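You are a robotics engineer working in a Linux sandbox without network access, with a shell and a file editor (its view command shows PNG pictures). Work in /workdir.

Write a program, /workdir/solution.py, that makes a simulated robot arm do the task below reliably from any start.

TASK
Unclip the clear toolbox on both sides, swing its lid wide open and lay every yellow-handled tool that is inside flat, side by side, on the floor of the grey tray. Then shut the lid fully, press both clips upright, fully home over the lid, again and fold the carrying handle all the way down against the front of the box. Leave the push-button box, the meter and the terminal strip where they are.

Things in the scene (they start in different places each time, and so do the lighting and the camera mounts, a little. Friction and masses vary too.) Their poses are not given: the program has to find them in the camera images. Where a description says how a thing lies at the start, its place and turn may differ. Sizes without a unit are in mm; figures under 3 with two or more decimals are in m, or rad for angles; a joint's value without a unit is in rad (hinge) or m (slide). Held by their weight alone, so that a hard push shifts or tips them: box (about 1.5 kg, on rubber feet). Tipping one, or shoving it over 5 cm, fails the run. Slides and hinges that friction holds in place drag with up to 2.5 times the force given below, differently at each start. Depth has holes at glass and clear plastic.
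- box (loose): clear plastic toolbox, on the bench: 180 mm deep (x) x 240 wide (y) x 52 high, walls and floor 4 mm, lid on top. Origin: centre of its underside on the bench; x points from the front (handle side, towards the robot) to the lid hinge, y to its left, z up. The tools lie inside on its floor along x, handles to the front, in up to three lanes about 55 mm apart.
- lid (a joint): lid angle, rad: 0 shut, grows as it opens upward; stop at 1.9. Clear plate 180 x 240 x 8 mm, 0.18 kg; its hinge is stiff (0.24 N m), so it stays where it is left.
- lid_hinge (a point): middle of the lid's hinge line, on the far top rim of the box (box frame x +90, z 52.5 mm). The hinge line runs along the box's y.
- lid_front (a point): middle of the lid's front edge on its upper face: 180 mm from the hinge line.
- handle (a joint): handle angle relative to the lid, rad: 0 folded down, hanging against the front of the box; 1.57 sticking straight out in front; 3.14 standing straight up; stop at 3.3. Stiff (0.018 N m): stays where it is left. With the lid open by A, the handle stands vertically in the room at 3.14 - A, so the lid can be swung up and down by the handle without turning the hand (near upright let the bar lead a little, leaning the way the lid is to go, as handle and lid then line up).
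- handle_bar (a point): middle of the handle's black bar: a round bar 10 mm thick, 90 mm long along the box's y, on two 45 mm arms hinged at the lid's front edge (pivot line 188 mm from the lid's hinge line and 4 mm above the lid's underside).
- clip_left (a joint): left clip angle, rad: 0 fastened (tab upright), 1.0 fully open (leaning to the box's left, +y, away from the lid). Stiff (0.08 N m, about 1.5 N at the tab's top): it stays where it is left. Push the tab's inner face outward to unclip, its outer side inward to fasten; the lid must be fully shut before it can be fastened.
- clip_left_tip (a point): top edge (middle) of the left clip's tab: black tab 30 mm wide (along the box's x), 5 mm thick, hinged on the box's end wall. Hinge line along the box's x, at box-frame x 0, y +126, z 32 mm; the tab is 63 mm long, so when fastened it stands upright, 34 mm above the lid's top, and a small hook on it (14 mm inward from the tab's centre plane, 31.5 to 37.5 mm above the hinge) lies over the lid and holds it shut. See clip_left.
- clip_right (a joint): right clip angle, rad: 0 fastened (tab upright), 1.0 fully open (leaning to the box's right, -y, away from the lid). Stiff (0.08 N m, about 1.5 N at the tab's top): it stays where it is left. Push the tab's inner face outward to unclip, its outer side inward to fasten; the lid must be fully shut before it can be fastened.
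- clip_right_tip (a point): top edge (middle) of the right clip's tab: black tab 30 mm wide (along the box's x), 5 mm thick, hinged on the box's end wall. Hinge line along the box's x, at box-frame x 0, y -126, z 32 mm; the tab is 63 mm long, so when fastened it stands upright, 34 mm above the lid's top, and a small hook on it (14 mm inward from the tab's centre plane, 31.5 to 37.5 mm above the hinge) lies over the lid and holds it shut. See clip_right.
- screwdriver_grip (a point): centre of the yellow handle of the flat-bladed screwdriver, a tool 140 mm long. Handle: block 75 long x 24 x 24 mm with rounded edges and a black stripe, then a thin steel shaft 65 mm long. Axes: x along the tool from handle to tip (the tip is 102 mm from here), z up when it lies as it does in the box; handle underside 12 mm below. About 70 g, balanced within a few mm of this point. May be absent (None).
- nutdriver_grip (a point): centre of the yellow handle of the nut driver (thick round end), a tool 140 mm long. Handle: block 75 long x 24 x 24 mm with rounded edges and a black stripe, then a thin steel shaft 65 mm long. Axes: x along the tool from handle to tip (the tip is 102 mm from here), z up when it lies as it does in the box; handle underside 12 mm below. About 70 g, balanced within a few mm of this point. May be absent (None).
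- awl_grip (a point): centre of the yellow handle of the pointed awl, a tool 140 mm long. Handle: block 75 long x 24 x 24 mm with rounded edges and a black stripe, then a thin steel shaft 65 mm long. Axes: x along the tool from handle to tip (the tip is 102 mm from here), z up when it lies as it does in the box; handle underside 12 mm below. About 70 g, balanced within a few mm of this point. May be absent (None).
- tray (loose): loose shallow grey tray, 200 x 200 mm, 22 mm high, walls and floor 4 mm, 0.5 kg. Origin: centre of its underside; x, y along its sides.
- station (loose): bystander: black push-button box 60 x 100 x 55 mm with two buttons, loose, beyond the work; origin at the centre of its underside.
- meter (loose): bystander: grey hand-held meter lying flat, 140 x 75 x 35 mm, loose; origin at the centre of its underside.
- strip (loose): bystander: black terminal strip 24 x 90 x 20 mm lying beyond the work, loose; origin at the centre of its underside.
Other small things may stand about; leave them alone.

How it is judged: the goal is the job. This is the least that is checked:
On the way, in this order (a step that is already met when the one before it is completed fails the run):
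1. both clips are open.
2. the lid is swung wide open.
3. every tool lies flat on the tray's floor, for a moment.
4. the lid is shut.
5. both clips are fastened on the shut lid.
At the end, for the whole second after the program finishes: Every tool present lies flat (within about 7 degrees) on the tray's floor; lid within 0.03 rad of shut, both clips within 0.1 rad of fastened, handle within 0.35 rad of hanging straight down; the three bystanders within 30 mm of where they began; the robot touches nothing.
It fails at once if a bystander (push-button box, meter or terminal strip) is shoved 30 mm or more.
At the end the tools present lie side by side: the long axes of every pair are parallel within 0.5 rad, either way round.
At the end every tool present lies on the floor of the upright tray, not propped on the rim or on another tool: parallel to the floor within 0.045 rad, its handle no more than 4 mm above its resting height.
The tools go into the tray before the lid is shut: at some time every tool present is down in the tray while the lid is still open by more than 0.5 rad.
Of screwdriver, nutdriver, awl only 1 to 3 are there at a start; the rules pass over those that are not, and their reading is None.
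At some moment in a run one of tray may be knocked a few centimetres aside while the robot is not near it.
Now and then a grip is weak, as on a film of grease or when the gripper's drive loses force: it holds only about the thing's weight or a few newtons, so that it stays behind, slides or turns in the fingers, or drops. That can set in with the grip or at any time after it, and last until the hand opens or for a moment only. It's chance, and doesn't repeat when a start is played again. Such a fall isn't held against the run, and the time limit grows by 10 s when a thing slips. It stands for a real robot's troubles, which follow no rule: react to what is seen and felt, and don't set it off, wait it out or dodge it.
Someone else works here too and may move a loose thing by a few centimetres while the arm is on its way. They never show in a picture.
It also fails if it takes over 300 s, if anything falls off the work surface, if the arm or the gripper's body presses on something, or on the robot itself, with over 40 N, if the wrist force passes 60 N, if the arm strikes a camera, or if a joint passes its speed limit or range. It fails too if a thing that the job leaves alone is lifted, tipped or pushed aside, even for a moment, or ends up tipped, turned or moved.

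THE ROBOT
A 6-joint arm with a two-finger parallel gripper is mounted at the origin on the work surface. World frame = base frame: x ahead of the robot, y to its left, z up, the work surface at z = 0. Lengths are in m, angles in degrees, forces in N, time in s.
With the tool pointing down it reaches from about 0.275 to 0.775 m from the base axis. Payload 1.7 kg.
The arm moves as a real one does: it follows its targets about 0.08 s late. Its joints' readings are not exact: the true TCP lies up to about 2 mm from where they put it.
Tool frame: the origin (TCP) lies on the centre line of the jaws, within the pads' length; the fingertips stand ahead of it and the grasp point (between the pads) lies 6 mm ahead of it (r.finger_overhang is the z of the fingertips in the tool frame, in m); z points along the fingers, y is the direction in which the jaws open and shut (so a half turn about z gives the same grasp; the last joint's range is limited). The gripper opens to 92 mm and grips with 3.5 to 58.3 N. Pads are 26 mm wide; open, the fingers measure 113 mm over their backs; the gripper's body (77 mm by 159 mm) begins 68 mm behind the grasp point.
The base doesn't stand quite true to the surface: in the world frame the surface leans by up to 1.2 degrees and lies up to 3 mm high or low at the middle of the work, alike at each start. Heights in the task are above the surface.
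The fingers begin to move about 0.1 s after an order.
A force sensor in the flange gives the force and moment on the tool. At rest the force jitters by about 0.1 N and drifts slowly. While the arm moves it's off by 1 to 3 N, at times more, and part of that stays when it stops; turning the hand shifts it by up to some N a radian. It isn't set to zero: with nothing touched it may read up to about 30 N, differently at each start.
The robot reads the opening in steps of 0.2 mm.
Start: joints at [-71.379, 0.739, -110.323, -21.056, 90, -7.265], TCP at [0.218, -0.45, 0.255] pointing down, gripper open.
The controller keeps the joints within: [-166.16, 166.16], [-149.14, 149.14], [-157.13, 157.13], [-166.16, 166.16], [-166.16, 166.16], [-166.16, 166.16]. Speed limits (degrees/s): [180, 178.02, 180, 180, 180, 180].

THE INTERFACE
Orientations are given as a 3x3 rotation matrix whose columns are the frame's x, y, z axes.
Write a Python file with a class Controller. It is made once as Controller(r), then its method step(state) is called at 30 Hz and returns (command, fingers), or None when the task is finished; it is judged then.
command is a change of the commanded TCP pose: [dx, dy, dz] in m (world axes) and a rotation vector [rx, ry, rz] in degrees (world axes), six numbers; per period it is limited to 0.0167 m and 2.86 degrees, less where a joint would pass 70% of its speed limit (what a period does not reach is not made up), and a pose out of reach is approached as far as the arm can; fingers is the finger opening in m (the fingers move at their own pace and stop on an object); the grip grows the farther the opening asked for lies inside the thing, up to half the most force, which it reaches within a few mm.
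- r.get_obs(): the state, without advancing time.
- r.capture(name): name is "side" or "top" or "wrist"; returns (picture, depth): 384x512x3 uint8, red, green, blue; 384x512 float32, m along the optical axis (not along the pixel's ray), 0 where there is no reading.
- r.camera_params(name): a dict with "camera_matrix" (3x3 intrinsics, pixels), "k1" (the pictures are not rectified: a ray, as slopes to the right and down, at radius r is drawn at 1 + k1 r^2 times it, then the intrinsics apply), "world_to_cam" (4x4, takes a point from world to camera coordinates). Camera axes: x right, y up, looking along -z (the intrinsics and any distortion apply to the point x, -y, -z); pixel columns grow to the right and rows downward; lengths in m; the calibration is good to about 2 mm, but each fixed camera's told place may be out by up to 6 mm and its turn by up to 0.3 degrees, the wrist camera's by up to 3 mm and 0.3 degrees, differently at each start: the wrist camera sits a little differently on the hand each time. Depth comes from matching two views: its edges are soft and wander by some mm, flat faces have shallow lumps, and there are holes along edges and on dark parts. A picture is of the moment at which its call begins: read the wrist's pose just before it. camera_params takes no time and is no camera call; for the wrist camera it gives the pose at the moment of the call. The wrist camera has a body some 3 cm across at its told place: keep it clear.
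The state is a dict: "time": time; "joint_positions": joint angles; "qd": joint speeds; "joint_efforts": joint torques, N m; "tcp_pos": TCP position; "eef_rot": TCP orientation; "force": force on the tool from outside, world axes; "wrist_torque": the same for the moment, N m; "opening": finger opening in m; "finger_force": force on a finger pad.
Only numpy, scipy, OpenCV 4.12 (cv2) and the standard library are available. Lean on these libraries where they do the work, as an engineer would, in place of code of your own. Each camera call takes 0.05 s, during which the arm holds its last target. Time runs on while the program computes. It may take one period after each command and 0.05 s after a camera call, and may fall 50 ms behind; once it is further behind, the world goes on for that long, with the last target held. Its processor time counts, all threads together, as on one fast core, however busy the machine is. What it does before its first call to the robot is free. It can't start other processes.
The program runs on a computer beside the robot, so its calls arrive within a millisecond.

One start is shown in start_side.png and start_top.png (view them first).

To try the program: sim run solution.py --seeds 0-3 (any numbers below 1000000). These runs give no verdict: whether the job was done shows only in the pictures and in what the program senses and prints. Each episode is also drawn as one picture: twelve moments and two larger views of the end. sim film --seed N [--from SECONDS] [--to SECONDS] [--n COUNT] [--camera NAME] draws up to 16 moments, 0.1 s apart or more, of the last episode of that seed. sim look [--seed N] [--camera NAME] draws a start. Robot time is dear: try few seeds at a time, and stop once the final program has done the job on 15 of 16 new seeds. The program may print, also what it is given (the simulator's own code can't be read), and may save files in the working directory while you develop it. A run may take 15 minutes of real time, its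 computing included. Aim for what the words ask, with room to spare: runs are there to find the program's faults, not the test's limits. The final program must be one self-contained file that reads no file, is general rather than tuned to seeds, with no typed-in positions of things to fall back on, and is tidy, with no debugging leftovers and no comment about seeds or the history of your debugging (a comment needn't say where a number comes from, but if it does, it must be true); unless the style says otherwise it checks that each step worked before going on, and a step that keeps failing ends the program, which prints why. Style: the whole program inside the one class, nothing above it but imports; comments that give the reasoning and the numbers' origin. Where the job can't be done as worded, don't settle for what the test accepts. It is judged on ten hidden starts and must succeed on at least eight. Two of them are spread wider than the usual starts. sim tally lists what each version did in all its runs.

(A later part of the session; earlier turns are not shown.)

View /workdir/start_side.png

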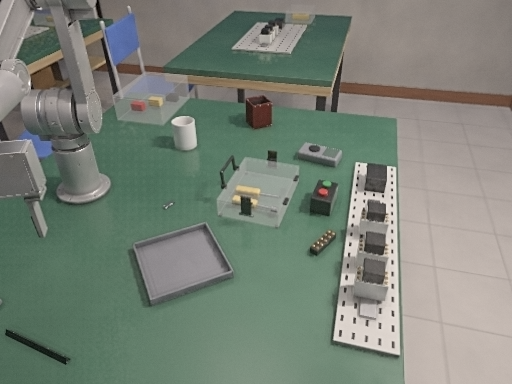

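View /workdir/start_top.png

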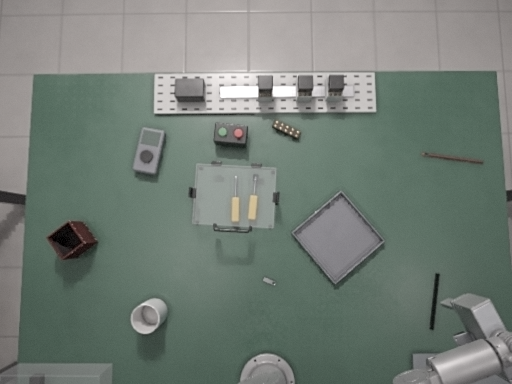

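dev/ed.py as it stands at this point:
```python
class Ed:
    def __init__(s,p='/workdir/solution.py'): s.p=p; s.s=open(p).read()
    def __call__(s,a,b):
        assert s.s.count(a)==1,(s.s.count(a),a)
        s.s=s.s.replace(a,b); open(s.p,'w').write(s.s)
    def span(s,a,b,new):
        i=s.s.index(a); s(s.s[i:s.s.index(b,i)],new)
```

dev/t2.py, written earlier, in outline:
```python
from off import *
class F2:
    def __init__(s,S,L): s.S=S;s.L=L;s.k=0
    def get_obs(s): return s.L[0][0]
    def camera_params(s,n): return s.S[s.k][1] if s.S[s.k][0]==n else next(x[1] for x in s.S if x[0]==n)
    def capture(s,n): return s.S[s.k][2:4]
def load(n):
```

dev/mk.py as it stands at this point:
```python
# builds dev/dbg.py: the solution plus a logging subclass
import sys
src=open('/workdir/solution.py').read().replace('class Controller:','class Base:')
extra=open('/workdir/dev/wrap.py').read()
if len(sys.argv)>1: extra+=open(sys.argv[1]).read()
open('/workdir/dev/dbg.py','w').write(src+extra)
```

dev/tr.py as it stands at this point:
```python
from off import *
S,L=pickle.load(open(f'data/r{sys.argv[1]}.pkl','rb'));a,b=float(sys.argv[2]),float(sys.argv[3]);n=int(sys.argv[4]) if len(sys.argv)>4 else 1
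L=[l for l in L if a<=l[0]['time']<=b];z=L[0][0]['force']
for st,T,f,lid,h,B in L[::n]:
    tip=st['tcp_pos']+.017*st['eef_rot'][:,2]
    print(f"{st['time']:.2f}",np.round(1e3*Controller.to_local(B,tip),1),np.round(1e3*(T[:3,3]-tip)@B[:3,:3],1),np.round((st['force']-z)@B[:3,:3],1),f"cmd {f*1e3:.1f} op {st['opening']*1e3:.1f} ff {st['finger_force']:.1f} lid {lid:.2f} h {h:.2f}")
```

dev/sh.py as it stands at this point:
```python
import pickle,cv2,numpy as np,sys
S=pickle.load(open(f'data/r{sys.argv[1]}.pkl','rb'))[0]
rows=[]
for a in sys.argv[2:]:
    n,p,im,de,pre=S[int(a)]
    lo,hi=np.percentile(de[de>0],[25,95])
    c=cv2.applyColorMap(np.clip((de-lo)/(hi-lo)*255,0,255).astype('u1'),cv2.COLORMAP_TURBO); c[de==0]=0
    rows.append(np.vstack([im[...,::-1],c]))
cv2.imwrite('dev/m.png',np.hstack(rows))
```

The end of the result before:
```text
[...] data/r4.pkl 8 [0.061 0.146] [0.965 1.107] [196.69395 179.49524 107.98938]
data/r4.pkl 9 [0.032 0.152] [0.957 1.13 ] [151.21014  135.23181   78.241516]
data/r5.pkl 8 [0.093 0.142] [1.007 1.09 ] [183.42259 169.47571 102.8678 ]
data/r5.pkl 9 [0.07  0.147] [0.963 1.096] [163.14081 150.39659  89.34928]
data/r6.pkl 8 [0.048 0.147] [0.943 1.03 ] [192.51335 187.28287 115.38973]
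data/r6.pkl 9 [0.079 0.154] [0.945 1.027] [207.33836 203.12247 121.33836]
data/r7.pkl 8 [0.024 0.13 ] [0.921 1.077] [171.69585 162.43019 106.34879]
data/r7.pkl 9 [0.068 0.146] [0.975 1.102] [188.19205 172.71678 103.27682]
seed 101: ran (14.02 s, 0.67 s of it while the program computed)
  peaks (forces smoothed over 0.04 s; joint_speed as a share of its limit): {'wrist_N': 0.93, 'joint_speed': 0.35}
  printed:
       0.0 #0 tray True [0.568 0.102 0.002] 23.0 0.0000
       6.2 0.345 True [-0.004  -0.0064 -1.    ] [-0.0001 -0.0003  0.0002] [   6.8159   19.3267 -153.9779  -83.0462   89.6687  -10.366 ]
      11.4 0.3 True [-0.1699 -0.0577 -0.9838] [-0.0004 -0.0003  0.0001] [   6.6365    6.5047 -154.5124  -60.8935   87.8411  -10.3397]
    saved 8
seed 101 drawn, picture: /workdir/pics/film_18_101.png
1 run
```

```bash
cd /workdir/dev; python3 - <<'E'
from ed import Ed
e=Ed()
e('''        yellow = (green - blue > 0.05 * (red + green + blue) + 4) & (red > 0.97 * green)
''','''        # On the handles, green exceeds blue by about 0.14 of the sum, and red is 1.0 to 1.2 times green.
        yellow = (green - blue > 0.065 * (red + green + blue) + 4) & (red > 0.9 * green)
''')
e('''        seen = view.valid & (view.height < 0.12)
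''','''        seen = view.valid & (view.height > 0.003) & (view.height < 0.12)
''')
E
cd ..; cat > dev/t3.py <<'E'
from t2 import *
for n in range(2,8):
    c,at,S,L=load(n)
    for k in range(len(S)):
        v=at(k)
        if S[k][0]=='top':
            if c.box is not None: print(n,k,'spots',np.array(c.yellow_spots(v))[:,:2].round(2).tolist())
            continue
        false=(v.yellow&v.valid&(v.height<.002)).sum()
        if false>150: print(n,k,'false',false)
    v=at(len(S)-1);print(n,[(round(t.top,4),round(t.slope,3)) for t in c.find_tools(v,c.tray[:2,3],.19)])
for k in range(8):
    c=Controller(Fake(pickle.load(open(f'data/s{k}.pkl','rb'))));c.find_box_and_tray();print(len(c.yellow_spots(c.view('top'))),c.other_yellow)
E
OMP_NUM_THREADS=1 python3 dev/t3.py; cat > dev/inj2.py <<'E'

_f=Controller.follow
def follow(s,path,speed,limit=np.inf,holding=None):
    d=s.__dict__.setdefault('inj',set())
    if speed==0.018 and 'fold' not in d:
        d.add('fold'); s.P('INJECT short fold'); return (yield from _f(s,lambda x:path(.35*x),speed,limit,holding))
    return (yield from _f(s,path,speed,limit,holding))
Controller.follow=follow
E
python3 dev/mk.py dev/inj2.py; time sim run dev/dbg.py --seeds 103,104,116,121 > dev/out.txt 2>&1; grep -v -e ' tool \[' -e ' box \[' -e 'tray True' dev/out.txt
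```

```text
2 [(np.float64(0.0281), np.float64(-0.001))]
3 [(np.float64(0.0281), np.float64(0.003)), (np.float64(0.0281), np.float64(0.002))]
4 [(np.float64(0.0278), np.float64(-0.004)), (np.float64(0.0282), np.float64(-0.005)), (np.float64(0.0281), np.float64(-0.0))]
5 13 spots [[0.55, -0.06]]
5 17 spots [[0.51, -0.02]]
5 [(np.float64(0.0281), np.float64(-0.002))]
6 [(np.float64(0.0284), np.float64(0.001)), (np.float64(0.0281), np.float64(-0.004))]
7 18 spots [[0.57, 0.11], [0.48, -0.06]]
7 [(np.float64(0.0281), np.float64(-0.002)), (np.float64(0.0281), np.float64(-0.003))]
2 []
0 []
2 []
1 []
2 []
2 []
2 []
1 []
seed 103: ran (208.82 s, 8.86 s of it while the program computed)
  peaks (forces smoothed over 0.04 s; joint_speed as a share of its limit): {'wrist_N': 14.65, 'joint_speed': 0.46}; upsets: ['tray knocked at 37.7 s', 'tray was moved 18 mm at 52.8 s']
  printed:
       3.0 scale 1.004922521966499
       6.8        follow STOP peak 16.4/9 [-0.0496 -0.0009  0.0624] open 0.0005 ff 7.0
       7.7    gap 0.0019
       9.1    clip 1 0.016 
       9.1    clip -1 0.02 
      14.9        follow STOP peak 11.1/8 [0.0003 0.1609 0.0636] open 0.0005 ff 4.9
      17.8    clip 1 0.996 
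      17.8    clip -1 0.018 
      23.6        follow STOP peak 13.9/8 [ 0.0003 -0.1611  0.0635] open 0.0005 ff 6.3
      26.6    clip 1 1.0 
      26.6    clip -1 0.995 
     26.6 s  clips at 1.00 and 1.00 rad
      29.1    handle 2.78 0
      37.5        follow end peak 8.8/14 [ 0.176  -0.0012  0.2448] open 0.0096 ff 15.1
      40.5    handle 2.32 0
     40.5 s  lid open to 1.80 rad
      60.4        follow STOP peak 7.8/3 [0.2036 0.4951 0.0103] open 0.0239 ff 29.1
      83.3        follow STOP peak 8.9/3 [0.2221 0.4499 0.0103] open 0.0239 ff 29.1
     106.4        follow STOP peak 7.9/3 [0.2404 0.407  0.0106] open 0.0239 ff 29.1
     114.2    handle 2.32 0
     123.0        follow end peak 8.0/14 [-0.1363 -0.0005  0.079 ] open 0.0096 ff 15.1
     125.8    handle 1.94 0
     130.6        follow STOP peak 15.4/9 [-0.0497 -0.0008  0.0608] open 0.0005 ff 6.2
     131.5    gap 0.0003
    131.5 s  lid shut
     132.9    clip 1 0.997 
     132.9    clip -1 0.998 
     137.3        follow STOP peak 12.5/(11, 11, 7, 7) [0.0008 0.1915 0.0518] open 0.0005 ff 4.9
     140.5    clip 1 0.999 
     140.5    clip -1 0.997 
     145.2        follow STOP peak 11.3/(11, 11, 7, 7) [0.0005 0.1913 0.0522] open 0.0005 ff 4.6
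     148.4    clip 1 0.978 
     148.4    clip -1 1.002 
     152.9        follow STOP peak 11.9/(11, 11, 7, 7) [0.0006 0.1908 0.053 ] open 0.0005 ff 4.9
     156.1    clip 1 0.972 
     156.1    clip -1 0.998 
     163.0        follow STOP peak 11.3/(11, 11, 7, 7) [0.0003 0.1394 0.0866] open 0.0005 ff 4.5
     165.8    clip 1 0.018 
     165.8    clip -1 0.997 
     173.2        follow STOP peak 9.3/(11, 11, 7, 7) [-0.0002 -0.1357  0.0867] open 0.0005 ff 3.5
     176.0    clip 1 0.015 
     176.0    clip -1 0.015 
    176.0 s  clips at 0.01 and 0.02 rad
     178.4    handle 1.94 0
     187.6 INJECT short fold
     192.9    handle 0.42 0
     199.6        follow STOP peak 10.3/5 [-0.1138 -0.0003  0.0064] open 0.0005 ff 4.7
     203.6    handle -0.0 0
    203.6 s  handle down at -0.00 rad
    206.4 s  done, with 3 tool(s) flat and side by side in the tray
    saved 12
seed 104: ran (138.82 s, 3.2 s of it while the program computed)
  peaks (forces smoothed over 0.04 s; joint_speed as a share of its limit): {'wrist_N': 12.25, 'joint_speed': 0.45}; upsets: ['tray knocked at 31.8 s']
  printed:
       4.3 scale 1.0049529986627563
       8.1        follow STOP peak 12.9/9 [-0.0492  0.0005  0.0618] open 0.0005 ff 5.8
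       9.0    gap 0.0013
      10.3    clip 1 0.026 
      10.3    clip -1 0.019 
      16.2        follow STOP peak 12.4/8 [0.0003 0.1611 0.0629] open 0.0005 ff 5.9
      19.1    clip 1 0.994 
      19.1    clip -1 0.02 
      25.1        follow STOP peak 10.9/8 [ 0.0006 -0.1618  0.0624] open 0.0005 ff 4.6
      28.1    clip 1 0.991 
      28.1    clip -1 1.002 
     28.1 s  clips at 0.99 and 1.00 rad
      30.6    handle 2.9 0
      38.9        follow end peak 7.4/14 [0.1773 0.0006 0.2426] open 0.0096 ff 15.2
      41.9    handle 2.38 0
     41.9 s  lid open to 1.81 rad
      60.9        follow STOP peak 10.6/3 [-0.0283 -0.3341  0.0082] open 0.0239 ff 29.1
      68.2    handle 2.38 0
      77.0        follow end peak 7.3/14 [-0.137   0.      0.0779] open 0.0096 ff 15.3
      79.8    handle 2.02 0
      84.7        follow STOP peak 13.5/9 [-0.0493  0.0003  0.0605] open 0.0005 ff 5.4
      85.6    gap -0.0
     85.6 s  lid shut
      87.0    clip 1 0.996 
      87.0    clip -1 0.999 
      94.1        follow STOP peak 8.1/(11, 11, 7, 7) [-0.      0.1374  0.0866] open 0.0005 ff 3.1
      96.9    clip 1 0.015 
      96.9    clip -1 1.002 
     104.1        follow STOP peak 10.5/(11, 11, 7, 7) [ 0.0005 -0.138   0.0867] open 0.0005 ff 4.5
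     106.9    clip 1 0.017 
     106.9    clip -1 0.015 
    106.9 s  clips at 0.02 and 0.01 rad
     109.3    handle 2.02 0
     118.6 INJECT short fold
     123.9    handle 0.4 0
     130.4        follow STOP peak 9.6/5 [-0.1158 -0.0001  0.0062] open 0.0005 ff 4.1
     134.4    handle -0.0 0
    134.4 s  handle down at -0.00 rad
    137.0 s  done, with 1 tool(s) flat and side by side in the tray
    saved 9
seed 116: ran (179.63 s, 8.28 s of it while the program computed)
  peaks (forces smoothed over 0.04 s; joint_speed as a share of its limit): {'wrist_N': 19.6, 'joint_speed': 0.45}; upsets: ['tray knocked at 63.8 s']
  printed:
       4.1 scale 1.0087962315926788
       7.7        follow STOP peak 12.7/9 [-0.0492  0.0002  0.0631] open 0.0005 ff 5.2
       8.6    gap 0.0026
      10.0    clip 1 0.023 
      10.0    clip -1 0.014 
      15.9        follow STOP peak 11.2/8 [0.0002 0.161  0.063 ] open 0.0005 ff 5.4
      18.8    clip 1 0.991 
      18.8    clip -1 0.013 
      24.8        follow STOP peak 10.8/8 [ 0.0007 -0.1621  0.0621] open 0.0005 ff 4.9
      27.8    clip 1 0.994 
      27.8    clip -1 0.999 
     27.8 s  clips at 0.99 and 1.00 rad
      30.3    handle 2.96 0
      38.6        follow end peak 6.9/14 [0.1777 0.0017 0.2419] open 0.0096 ff 15.2
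      41.5    handle 2.38 0
     41.5 s  lid open to 1.80 rad
      59.7        follow STOP peak 8.8/3 [ 0.0139 -0.3422  0.0084] open 0.0239 ff 29.1
      80.1        follow STOP peak 23.9/6 [ 0.0378 -0.36    0.0262] open 0.0239 ff 41.0
     108.9    handle 2.38 0
     117.7        follow end peak 7.9/14 [-0.1347 -0.0015  0.0808] open 0.0096 ff 15.2
     120.5    handle 2.08 0
     125.4        follow STOP peak 12.0/9 [-0.0493  0.      0.0606] open 0.0005 ff 5.0
     126.3    gap 0.0001
    126.3 s  lid shut
     127.6    clip 1 0.997 
     127.6    clip -1 0.995 
     134.8        follow STOP peak 8.5/(11, 11, 7, 7) [-0.0002  0.1369  0.0865] open 0.0005 ff 3.4
     137.6    clip 1 0.015 
     137.6    clip -1 0.996 
     144.8        follow STOP peak 10.3/(11, 11, 7, 7) [ 0.0009 -0.1386  0.0879] open 0.0005 ff 4.5
     147.6    clip 1 0.016 
     147.6    clip -1 0.013 
    147.6 s  clips at 0.02 and 0.01 rad
     150.0    handle 2.06 0
     159.4 INJECT short fold
     164.6    handle 0.44 0
     171.3        follow STOP peak 9.8/5 [-0.1145 -0.0001  0.0062] open 0.0005 ff 4.3
     175.4    handle -0.0 0
    175.4 s  handle down at -0.00 rad
    177.6 s  done, with 3 tool(s) flat and side by side in the tray
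    saved 10
seed 121: ran (175.2 s, 8.38 s of it while the program computed)
  peaks (forces smoothed over 0.04 s; joint_speed as a share of its limit): {'wrist_N': 15.09, 'joint_speed': 0.5}; upsets: ['tray was moved 15 mm at 21.0 s', 'tray knocked at 39.3 s']
  printed:
       3.9 scale 1.0065368133152468
       7.7        follow STOP peak 12.1/9 [-0.0493 -0.0002  0.0616] open 0.0005 ff 5.1
       8.6    gap 0.0011
       9.9    clip 1 0.016 
       9.9    clip -1 0.015 
      15.9        follow STOP peak 11.8/8 [0.0005 0.1618 0.0631] open 0.0005 ff 5.1
      18.9    clip 1 0.997 
      18.9    clip -1 0.014 
      24.8        follow STOP peak 11.1/8 [ 0.0004 -0.1611  0.0637] open 0.0005 ff 5.1
      27.8    clip 1 0.996 
      27.8    clip -1 1.001 
     27.8 s  clips at 1.00 and 1.00 rad
      30.2    handle 2.76 0
      38.6        follow end peak 8.3/14 [ 0.1787 -0.0025  0.2451] open 0.0096 ff 15.2
      42.1    handle 2.38 0
     42.1 s  lid open to 1.80 rad
      60.9        follow STOP peak 9.3/3 [-0.092  -0.3078  0.0082] open 0.0239 ff 29.1
      79.5        follow STOP peak 6.6/3 [-0.0727 -0.2661  0.009 ] open 0.0239 ff 29.1
      98.2        follow STOP peak 8.8/3 [-0.0565 -0.2233  0.0091] open 0.0239 ff 29.1
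     104.3    handle 2.4 0
     113.1        follow end peak 8.2/14 [-0.1369  0.0008  0.078 ] open 0.0096 ff 15.1
     115.9    handle 1.92 0
     120.8        follow STOP peak 16.7/9 [-0.0491  0.0002  0.0605] open 0.0005 ff 7.0
     121.7    gap -0.0
    121.7 s  lid shut
     123.0    clip 1 0.996 
     123.0    clip -1 1.003 
     130.0        follow STOP peak 8.0/(11, 11, 7, 7) [0.0001 0.14   0.0866] open 0.0005 ff 3.5
     132.8    clip 1 0.017 
     132.8    clip -1 1.0 
     140.2        follow STOP peak 8.2/(11, 11, 7, 7) [-0.0002 -0.1357  0.0864] open 0.0005 ff 4.0
     143.0    clip 1 0.017 
     143.0    clip -1 0.016 
    143.0 s  clips at 0.02 and 0.02 rad
     145.4    handle 1.94 0
     154.6 INJECT short fold
     159.9    handle 0.4 0
     166.5        follow STOP peak 12.5/5 [-0.1142  0.0004  0.0063] open 0.0005 ff 5.3
     170.5    handle -0.0 0
    170.5 s  handle down at -0.00 rad
    173.0 s  done, with 3 tool(s) flat and side by side in the tray
    saved 11
seed 103 drawn, picture: /workdir/pics/film_22_103.png
seed 104 drawn, picture: /workdir/pics/film_22_104.png
seed 116 drawn, picture: /workdir/pics/film_22_116.png
seed 121 drawn, picture: /workdir/pics/film_22_121.png
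4 run

real	5m31.485s
user	0m0.038s
sys	0m0.000s
```

```bash
cd /workdir; python3 dev/tr.py 12 136.0 137.5 2; python3 dev/tr.py 12 159 163.2 3; awk '/^seed 116: /,/saved/' dev/out.txt | awk '$1>44 && $1<106'; python3 dev/tr.py 10 78.5 81 3;  python3 dev/sh.py 10 10 12 13 14
```

View /workdir/dev/m.png

```text
136.02 [ -0.2 199.5  67.7] [ 0.1  0.2 -5.8] [0. 0. 0.] cmd 0.0 op 0.5 ff 0.0 lid 0.00 h 1.94
136.08 [ -0.2 199.5  64.4] [ 0.1  0.2 -5.8] [-0.2  0.  -0.2] cmd 0.0 op 0.5 ff 0.0 lid 0.00 h 1.94
136.15 [ -0.1 199.5  61.1] [ 0.1  0.2 -5.8] [-0.7 -0.4  0.1] cmd 0.0 op 0.5 ff 0.0 lid 0.00 h 1.94
136.22 [ -0.1 199.5  57.7] [ 0.1  0.2 -5.7] [-0.5 -0.5  0.1] cmd 0.0 op 0.5 ff 0.0 lid 0.00 h 1.94
136.28 [ -0.1 199.5  54.4] [ 0.1  0.2 -4. ] [ 0.  0. -0.] cmd 0.0 op 0.5 ff 0.0 lid 0.00 h 1.94
136.35 [ -0.3 199.8  51.3] [ 0.3  0.  -1.1] [-0.3 -0.7 -0.5] cmd 0.0 op 0.5 ff 0.0 lid 0.00 h 1.94
136.42 [ -0.7 200.1  49.5] [ 0.7 -0.3  0.7] [-0.  -0.3 -0.5] cmd 0.0 op 0.5 ff 0.0 lid 0.00 h 1.94
136.48 [ -0.6 200.   49.5] [ 0.6 -0.3  0.7] [-0.3 -0.1 -0.6] cmd 0.0 op 0.5 ff 0.0 lid 0.00 h 1.94
136.55 [ -0.5 200.   49.6] [ 0.5 -0.2  0.7] [ 0.  -0.3 -0.4] cmd 0.0 op 0.5 ff 0.0 lid 0.00 h 1.94
136.62 [ -0.5 200.   49.6] [ 0.5 -0.2  0.7] [-0.5 -0.6 -0.3] cmd 0.0 op 0.5 ff 0.0 lid 0.00 h 1.94
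136.68 [ -0.5 200.   49.6] [ 0.5 -0.2  0.7] [ 0.2 -0.5 -0.5] cmd 0.0 op 0.5 ff 0.0 lid 0.00 h 1.94
136.75 [ -0.5 200.   49.6] [ 0.5 -0.9  0.7] [-0.2 -0.2 -0.5] cmd 0.0 op 0.5 ff 0.0 lid 0.00 h 1.94
136.82 [ -0.5 200.   49.6] [ 0.5 -2.2  0.7] [-0.1 -0.4 -0.7] cmd 0.0 op 0.5 ff 0.0 lid 0.00 h 1.94
136.88 [ -0.5 200.   49.6] [ 0.5 -3.5  0.7] [-0.2 -0.2 -0.3] cmd 0.0 op 0.5 ff 0.0 lid 0.00 h 1.94
136.95 [ -0.2 199.5  49.9] [ 0.2 -4.4  0.3] [-0.   0.3 -0.5] cmd 0.0 op 0.5 ff 0.0 lid 0.00 h 1.94
137.02 [  0.4 197.7  50.8] [-0.4 -3.9 -0.6] [ 0.1 -0.3 -0.1] cmd 0.0 op 0.5 ff 0.0 lid 0.00 h 1.94
137.08 [  1.1 195.4  51.9] [-1.1 -3.  -1.7] [-0.1  0.5 -0.3] cmd 0.0 op 0.5 ff 0.0 lid 0.00 h 1.94
137.15 [  1.3 193.4  52.5] [-1.3 -2.3 -2.3] [-0.4  0.3 -0.7] cmd 0.0 op 0.5 ff 0.0 lid 0.00 h 1.94
137.22 [  1.1 191.8  52.6] [-1.1 -1.8 -1. ] [-0.1  1.5  0.6] cmd 0.0 op 0.5 ff 1.0 lid 0.00 h 1.94
137.28 [  1.1 191.5  52.2] [0. 0. 0.] [ 0.9 10.1  6.3] cmd 0.0 op 0.5 ff 5.2 lid 0.00 h 1.94
137.35 [  0.8 191.6  51.8] [0.2 0.  0.4] [1.3 8.  3.8] cmd 0.0 op 0.5 ff 4.1 lid 0.00 h 1.94
137.42 [  0.9 191.7  51.8] [0.2 1.4 0.4] [0.8 6.2 3.4] cmd 0.0 op 0.5 ff 3.3 lid 0.00 h 1.94
137.48 [  1.  191.7  51.8] [0.1 4.2 0.4] [0.5 6.2 2.8] cmd 0.0 op 0.5 ff 3.2 lid 0.00 h 1.94
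159.02 [ -0.4 198.7  80.8] [ 0.1  0.2 -5.8] [0. 0. 0.] cmd 0.0 op 0.5 ff 0.0 lid 0.00 h 1.94
159.12 [ -0.3 198.7  75.9] [ 0.1  0.2 -5.8] [ 0.4  0.2 -0.3] cmd 0.0 op 0.5 ff 0.0 lid 0.00 h 1.94
159.22 [ -0.3 198.7  70.9] [ 0.1  0.2 -5.9] [ 0.1  0.3 -0.2] cmd 0.0 op 0.5 ff 0.0 lid 0.00 h 1.94
159.32 [ -0.2 198.7  65.9] [ 0.1  0.2 -5.9] [-0.3  0.   0. ] cmd 0.0 op 0.5 ff 0.0 lid 0.00 h 1.94
159.42 [ -0.1 198.7  60.9] [ 0.1  0.2 -5.9] [0.4 0.5 0.3] cmd 0.0 op 0.5 ff 0.0 lid 0.00 h 1.94
159.52 [ -0.1 198.8  55.9] [ 0.1  0.2 -4.1] [ 0.2  0.7 -0.5] cmd 0.0 op 0.5 ff 0.0 lid 0.00 h 1.94
159.62 [ -0.5 199.1  51.6] [ 0.5 -0.2  0.1] [-0.2  0.2 -0.6] cmd 0.0 op 0.5 ff 0.0 lid 0.00 h 1.94
159.72 [ -0.6 199.2  50.9] [ 0.6 -0.3  0.7] [ 0.1  0.5 -0.6] cmd 0.0 op 0.5 ff 0.0 lid 0.00 h 1.94
159.82 [ -0.5 199.2  51. ] [ 0.5 -0.2  0.7] [0.1 0.3 0. ] cmd 0.0 op 0.5 ff 0.0 lid 0.00 h 1.94
159.92 [ -0.5 199.2  51. ] [ 0.5 -0.2  0.7] [ 0.1  0.2 -0.3] cmd 0.0 op 0.5 ff 0.0 lid 0.00 h 1.94
160.02 [ -0.5 199.2  51. ] [ 0.5 -1.6  0.7] [ 0.1  0.2 -0.2] cmd 0.0 op 0.5 ff 0.0 lid 0.00 h 1.94
160.12 [ -0.5 199.2  51. ] [ 0.5 -3.6  0.7] [ 0.2  0.4 -0.1] cmd 0.0 op 0.5 ff 0.0 lid 0.00 h 1.94
160.22 [  0.1 197.8  51.8] [-0.1 -4.3 -0.1] [-0.3  0.6 -0.6] cmd 0.0 op 0.5 ff 0.0 lid 0.00 h 1.94
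160.32 [  1.1 194.5  53.4] [-1.1 -3.  -1.8] [ 0.3  0.1 -0.2] cmd 0.0 op 0.5 ff 0.0 lid 0.00 h 1.94
160.42 [  1.2 191.6  54.1] [-1.2 -2.  -1.8] [ 0.3  0.4 -0.4] cmd 0.0 op 0.5 ff 0.0 lid 0.00 h 1.94
160.52 [  1.  190.6  53.6] [-1.  -2.6  1.4] [1.1 8.6 5.3] cmd 0.0 op 0.5 ff 4.1 lid 0.00 h 1.94
160.62 [  0.4 190.4  53.3] [-0.4 -4.2  4.2] [4.  9.8 3.7] cmd 0.0 op 0.5 ff 4.9 lid 0.00 h 1.94
160.72 [  0.5 188.8  55.8] [-0.5 -4.4  4.2] [2.6 8.6 3.5] cmd 0.0 op 0.5 ff 4.1 lid 0.00 h 1.94
160.82 [  0.6 186.7  58.6] [-0.6 -4.3  3.9] [2.1 7.6 2.7] cmd 0.0 op 0.5 ff 3.6 lid 0.00 h 1.94
160.92 [  0.6 184.7  61.1] [-0.6 -4.2  3.7] [1.9 7.3 2.4] cmd 0.0 op 0.5 ff 3.2 lid 0.00 h 1.94
161.02 [  0.6 182.5  63.5] [-0.6 -4.2  3.5] [2.  6.5 2.9] cmd 0.0 op 0.5 ff 2.9 lid 0.00 h 1.94
161.12 [  0.6 180.2  65.7] [-0.6 -4.1  3.4] [1.8 4.8 2.2] cmd 0.0 op 0.5 ff 2.4 lid 0.00 h 1.94
161.22 [  0.3 177.6  67.9] [-0.3 -3.8  3.2] [1.9 3.8 0.9] cmd 0.0 op 0.5 ff 1.7 lid 0.00 h 1.94
161.32 [ -0.1 174.6  70.2] [ 0.1 -3.2  2.8] [ 1.3  3.  -1.1] cmd 0.0 op 0.5 ff 0.9 lid 0.00 h 1.94
161.42 [ -0.4 171.8  72.4] [ 0.4 -2.9  2.4] [ 0.5  2.3 -1.9] cmd 0.0 op 0.5 ff 0.7 lid 0.00 h 1.94
161.52 [ -0.4 169.2  74.4] [ 0.4 -2.7  2. ] [-0.2  2.2 -1.7] cmd 0.0 op 0.5 ff 0.7 lid 0.00 h 1.94
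161.62 [ -0.3 166.5  76.3] [ 0.3 -2.7  1.6] [-0.6  2.  -1.8] cmd 0.0 op 0.5 ff 0.7 lid 0.00 h 1.94
161.72 [ -0.2 163.9  78.1] [ 0.2 -2.7  1.3] [ 0.1  1.7 -1.9] cmd 0.0 op 0.5 ff 0.7 lid 0.00 h 1.94
161.82 [ -0.1 161.2  79.6] [ 0.1 -2.7  1. ] [ 0.5  1.7 -1.6] cmd 0.0 op 0.5 ff 0.7 lid 0.00 h 1.94
161.92 [ -0.1 158.5  81. ] [ 0.1 -2.7  0.8] [-0.4  2.  -0.7] cmd 0.0 op 0.5 ff 0.7 lid 0.00 h 1.94
162.02 [ -0.  155.8  82.2] [ 0.  -2.8  0.7] [ 0.3  1.6 -1.6] cmd 0.0 op 0.5 ff 0.7 lid 0.00 h 1.94
162.12 [  0.  153.   83.3] [-0.  -2.8  0.5] [-0.   1.8 -1.7] cmd 0.0 op 0.5 ff 0.7 lid 0.00 h 1.94
162.22 [  0.1 150.1  84.5] [-0.1 -2.8 -0. ] [-0.   2.  -1.5] cmd 0.0 op 0.5 ff 0.7 lid 0.00 h 1.94
162.32 [  0.3 147.1  85.9] [-0.3 -1.4 -1. ] [ 0.3  1.9 -0.8] cmd 0.0 op 0.5 ff 0.7 lid 0.00 h 1.94
162.42 [  0.5 145.   87. ] [-0.5 -0.4 -1.8] [ 0.1  1.7 -1.4] cmd 0.0 op 0.5 ff 0.7 lid 0.00 h 1.94
162.52 [  0.5 143.9  87.3] [-0.5 -0.5 -1.9] [ 0.3  2.1 -1.4] cmd 0.0 op 0.5 ff 0.7 lid 0.00 h 1.94
162.62 [  0.5 142.8  87.3] [-0.5 -0.6 -1.7] [0.1 2.7 0.5] cmd 0.0 op 0.5 ff 0.8 lid 0.00 h 1.94
162.72 [  0.4 141.7  87. ] [-0.4 -0.7 -1.3] [-0.1  2.1  0.6] cmd 0.0 op 0.5 ff 0.8 lid 0.00 h 1.94
162.82 [  0.3 140.7  86.7] [-0.3 -0.8 -0.8] [0.8 1.9 0.4] cmd 0.0 op 0.5 ff 0.8 lid 0.00 h 1.94
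162.92 [  0.2 139.7  86.7] [-0.2 -1.  -0.7] [0.6 5.6 2.4] cmd 0.0 op 0.5 ff 2.4 lid 0.00 h 1.94
163.02 [  0.3 139.4  86.6] [-0.1  0.2  0. ] [-0.7  9.3  5.3] cmd 0.0 op 0.5 ff 4.1 lid 0.00 h 1.94
163.12 [  0.3 139.4  86.6] [-0.1  3.1  0. ] [-0.4  8.3  4.8] cmd 0.0 op 0.5 ff 3.8 lid 0.00 h 1.94
      45.1 #8 box [ 0.605   0.0929 -0.0001] -21.85 lid 1.803 fit 0.00
      45.1    tool [0.5811 0.0983] -18.7 top 0.0286 slope 0.000 0 False
      45.1    tool [0.5552 0.0526] -20.1 top 0.0283 slope 0.008 0 False
      45.1    tool [0.5981 0.1535] -19.2 top 0.0285 slope 0.002 0 False
      53.4 #9 tray True [ 0.534  -0.192   0.0021] 74.0 0.0000
      59.7        follow STOP peak 8.8/3 [ 0.0139 -0.3422  0.0084] open 0.0239 ff 29.1
      62.4 #10 tray True [ 0.536  -0.186   0.0019] 74.0 0.0000
      62.4    tool [ 0.4922 -0.2277] -16.5 top 0.0279 slope -0.004 0 True
      66.2 #11 box [ 0.6054  0.0928 -0.0002] -21.81 lid 1.803 fit 0.00
      66.2    tool [0.5981 0.1535] -19.2 top 0.0286 slope 0.002 0 False
      66.2    tool [0.5811 0.0983] -18.7 top 0.0286 slope 0.008 0 False
      74.9 #12 tray True [ 0.536  -0.26    0.0025] 73.0 0.0000
      76.3 #13 tray True [ 0.538  -0.258   0.0021] 73.0 0.0000
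      76.3    tool [ 0.507  -0.2874] -8.5 top 0.0275 slope -0.018 0 True
      80.1        follow STOP peak 23.9/6 [ 0.0378 -0.36    0.0262] open 0.0239 ff 41.0
      82.6 #14 tray True [ 0.538  -0.258   0.0021] 73.0 0.0000
      82.6    tool [ 0.5124 -0.2565] -17.6 top 0.0281 slope -0.002 0 True
      82.6    tool [ 0.4947 -0.2856] -16.8 top 0.0279 slope -0.002 0 True
      86.8 #15 box [ 0.6048  0.0931 -0.0002] -21.83 lid 1.803 fit 0.00
      86.8    tool [0.5981 0.1535] -19.1 top 0.0284 slope 0.005 0 False
      95.7 #16 tray True [ 0.538  -0.26    0.0022] 72.0 0.0000
      95.7    tool [ 0.513  -0.2565] -16.4 top 0.0281 slope -0.008 0 True
      95.7    tool [ 0.4946 -0.2852] -16.6 top 0.0279 slope -0.010 0 True
     104.2 #17 tray True [ 0.538  -0.258   0.0021] 73.0 0.0000
     104.2    tool [ 0.5218 -0.2102] -18.3 top 0.0281 slope -0.003 0 True
     104.2    tool [ 0.5121 -0.2565] -17.6 top 0.0281 slope 0.001 0 True
     104.2    tool [ 0.4951 -0.2857] -17.1 top 0.0280 slope -0.003 0 True
78.53 [  36.3 -360.3   78.9] [ -0.    0.3 -10.3] [0. 0. 0.] cmd 12.0 op 23.9 ff 29.1 lid 1.80 h 2.38
78.62 [  36.4 -360.2   69.8] [-0.2  0.3 -8.8] [0.1 1.1 0. ] cmd 12.0 op 23.9 ff 29.1 lid 1.80 h 2.38
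78.72 [  35.9 -360.    61.2] [ 0.3  0.2 -2. ] [ 0.2  0.2 -0.1] cmd 12.0 op 23.9 ff 29.1 lid 1.80 h 2.38
78.83 [  35.4 -359.9   57.7] [ 0.8 -0.   1.4] [ 0.2  0.3 -0.5] cmd 12.0 op 23.9 ff 29.1 lid 1.80 h 2.38
78.92 [  35.7 -359.9   58. ] [0.5 0.  1.2] [ 0.  -0.2 -0.1] cmd 12.0 op 23.9 ff 29.1 lid 1.80 h 2.38
79.03 [  35.7 -359.9   58. ] [0.5 0.  1.2] [-0.1  0.2  0.1] cmd 12.0 op 23.9 ff 29.1 lid 1.80 h 2.38
79.12 [  35.7 -359.9   58. ] [ 0.5  0.1 -0.8] [-0.1  0.  -0.3] cmd 12.0 op 23.9 ff 29.1 lid 1.80 h 2.38
79.22 [  36.8 -360.2   58.9] [-0.6  0.3 -5.6] [-0.4  0.2  0.4] cmd 12.0 op 23.9 ff 29.1 lid 1.80 h 2.38
79.33 [  38.  -360.4   57.5] [-1.7  0.6 -8. ] [-0.5  0.1  0. ] cmd 12.0 op 23.9 ff 29.1 lid 1.80 h 2.38
79.42 [  37.4 -360.2   52.2] [-1.1  0.4 -6.6] [0.  0.3 0.2] cmd 12.0 op 23.9 ff 29.1 lid 1.80 h 2.38
79.53 [  36.7 -360.    46.8] [-0.3  0.3 -5.1] [-0.4  0.3  0.3] cmd 12.0 op 23.9 ff 29.1 lid 1.80 h 2.38
79.62 [  36.5 -359.9   42.6] [-0.2  0.2 -4.8] [-0.1  0.6  0.4] cmd 12.0 op 23.9 ff 29.1 lid 1.80 h 2.38
79.72 [  36.6 -359.9   38.8] [-0.3  0.3 -4.8] [-0.5  0.2  0.1] cmd 12.0 op 23.9 ff 29.1 lid 1.80 h 2.38
79.83 [  36.6 -359.9   34.9] [-0.2  0.2 -4.8] [-0.5  0.7  1.2] cmd 12.0 op 23.9 ff 29.1 lid 1.80 h 2.38
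79.92 [  36.6 -359.8   30.9] [-0.2  0.2 -4.7] [-0.8  0.1 -0.4] cmd 12.0 op 23.9 ff 29.1 lid 1.80 h 2.38
80.03 [  36.5 -359.8   27. ] [-0.1  0.2 -4.7] [-0.4  0.   0.2] cmd 12.0 op 23.9 ff 29.1 lid 1.80 h 2.38
80.12 [  38.1 -360.    26.3] [-1.2  0.2  0. ] [-7.2  0.3 18.2] cmd 12.0 op 23.9 ff 38.5 lid 1.80 h 2.38
80.22 [  38.1 -360.    26.4] [-1.2  0.2 -0.1] [-4.8 -0.2 12.4] cmd 34.0 op 23.9 ff 35.5 lid 1.80 h 2.38
80.33 [  38.1 -360.    26.4] [-1.2  0.2 -0.1] [-4.6 -0.3 13.2] cmd 34.0 op 23.9 ff 35.7 lid 1.80 h 2.38
80.42 [  38.4 -358.9   26.4] [-1.4 -1.  -0.1] [-1.3  5.5 14.4] cmd 34.0 op 32.2 ff 7.1 lid 1.80 h 2.38
80.53 [  38.4 -358.5   26.4] [-1.4 -1.3 -0.1] [-1.9  5.1 15. ] cmd 34.0 op 33.7 ff 7.2 lid 1.80 h 2.38
80.62 [  38.4 -358.5   26.4] [-1.4 -1.3 -0.1] [-2.1  5.4 14.9] cmd 34.0 op 33.9 ff 7.2 lid 1.80 h 2.38
80.72 [  38.4 -358.5   26.4] [-1.4 -1.3  1.4] [-1.8  5.5 14.3] cmd 34.0 op 33.9 ff 7.0 lid 1.80 h 2.38
80.83 [  37.7 -358.5   26.7] [-0.8 -1.4  9.9] [ 0.7 -0.3  1.9] cmd 34.0 op 34.0 ff 0.8 lid 1.80 h 2.38
80.92 [  35.3 -358.3   31. ] [ 1.5 -1.8 19.7] [-0.3  0.6 -0.8] cmd 34.0 op 34.0 ff 0.0 lid 1.80 h 2.38
```

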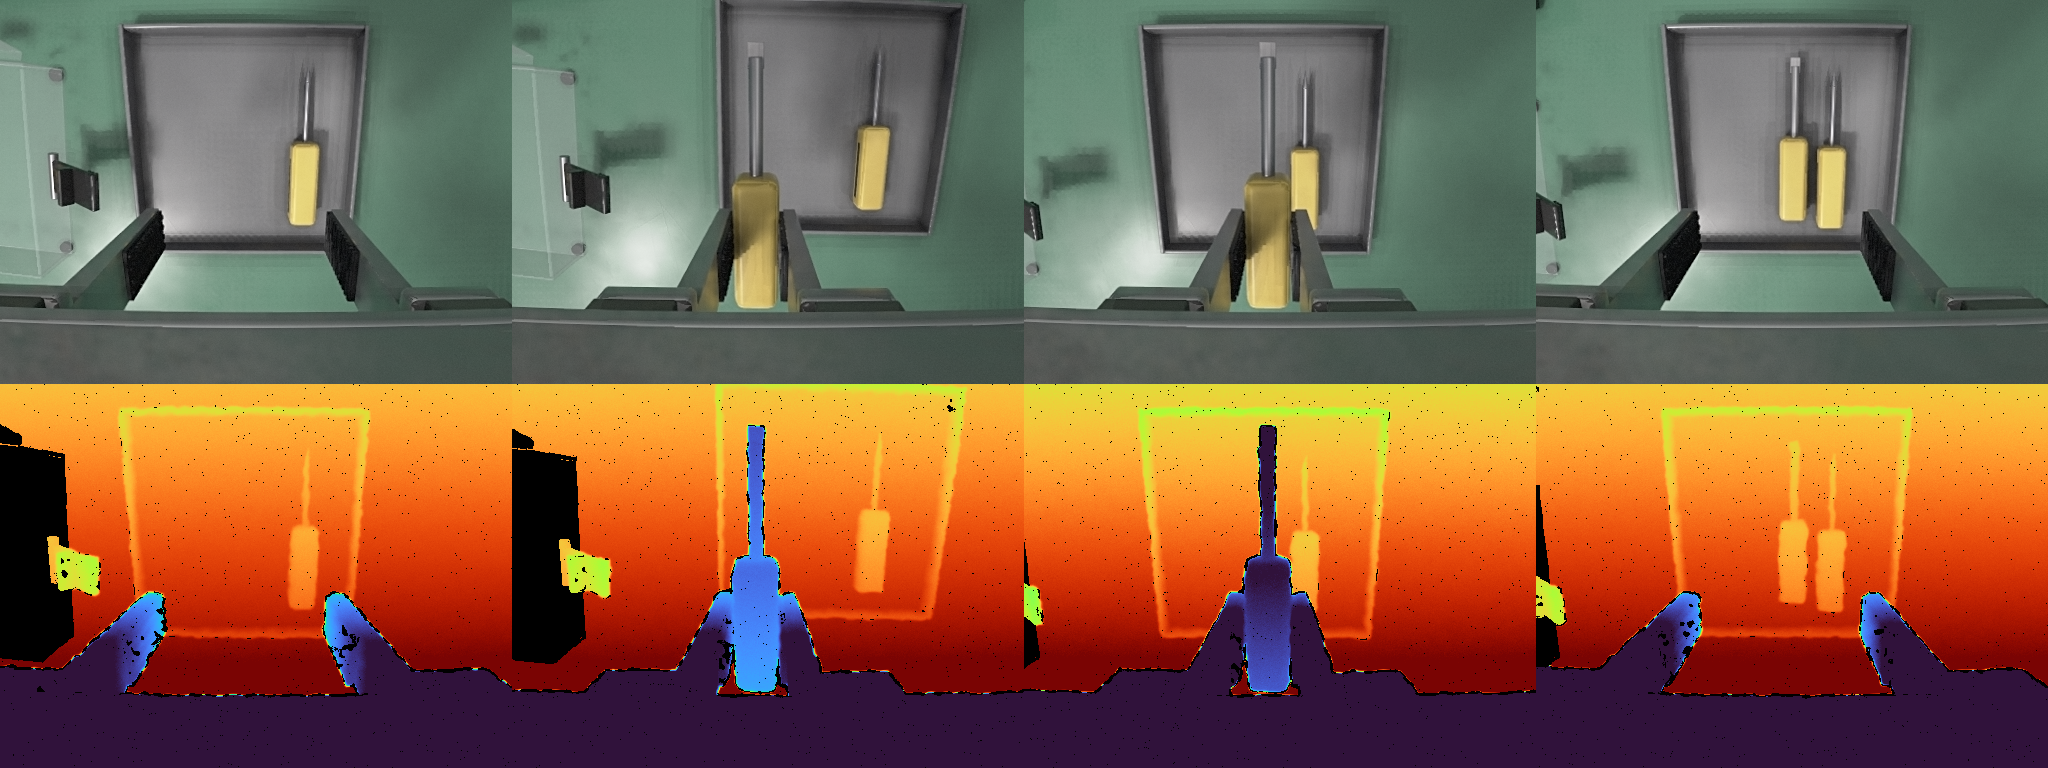

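```bash
cd /workdir; cat > dev/t4.py <<'E'
from t2 import *
for n in (2,3,4,5,6,7,9,10,11,12):
    c,at,S,L=load(n);res=[]
    for k,also in ((5,None),(6,'lid')):
        v=at(k);c.fit_box(v,also);st=min(L,key=lambda l:abs(l[0]['time']-S[k][4][0]))[0];res.append((c.box.copy(),st['eef_rot']))
    e=np.linalg.solve((res[1][1]-res[0][1])[:2,:2],(res[1][0]-res[0][0])[:2,3])
    # felt: innermost y while fastening
    P=np.array([c.to_local(l[5],l[0]['tcp_pos']+.017*l[0]['eef_rot'][:,2]) for l in L if l[0]['time']>80 and l[2]==0])
    m=(abs(P[:,0])<.004)&(P[:,2]<.089)&(P[:,2]>.08)
    a,b=P[m&(P[:,1]>0),1].min(),P[m&(P[:,1]<0),1].max()
    m=(P[:,2]<.0075)
    print(n,'two views',np.round(e*1e3,1),'felt y',round((a+b)*500,1),'felt x',round(-116-1e3*P[m,0].max(),1))
E
OMP_NUM_THREADS=1 python3 dev/t4.py
```

```text
2 two views [-1.  -1.1] felt y 0.3 felt x 0.3
3 two views [-0.6 -0.3] felt y 0.2 felt x -0.6
4 two views [-3.3  0.7] felt y 1.3 felt x 0.7
5 two views [-2.2  0.2] felt y 0.3 felt x -0.2
6 two views [-2.   2.3] felt y 2.3 felt x -2.9
7 two views [-0.9 -0.8] felt y -1.3 felt x -0.9
9 two views [-2.2 -0.4] felt y -0.4 felt x -0.2
10 two views [ 2.  -1.6] felt y -0.9 felt x -1.5
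11 two views [1.3 1.2] felt y 2.2 felt x -1.8
12 two views [-2.1  0.9] felt y 1.9 felt x -2.2
```

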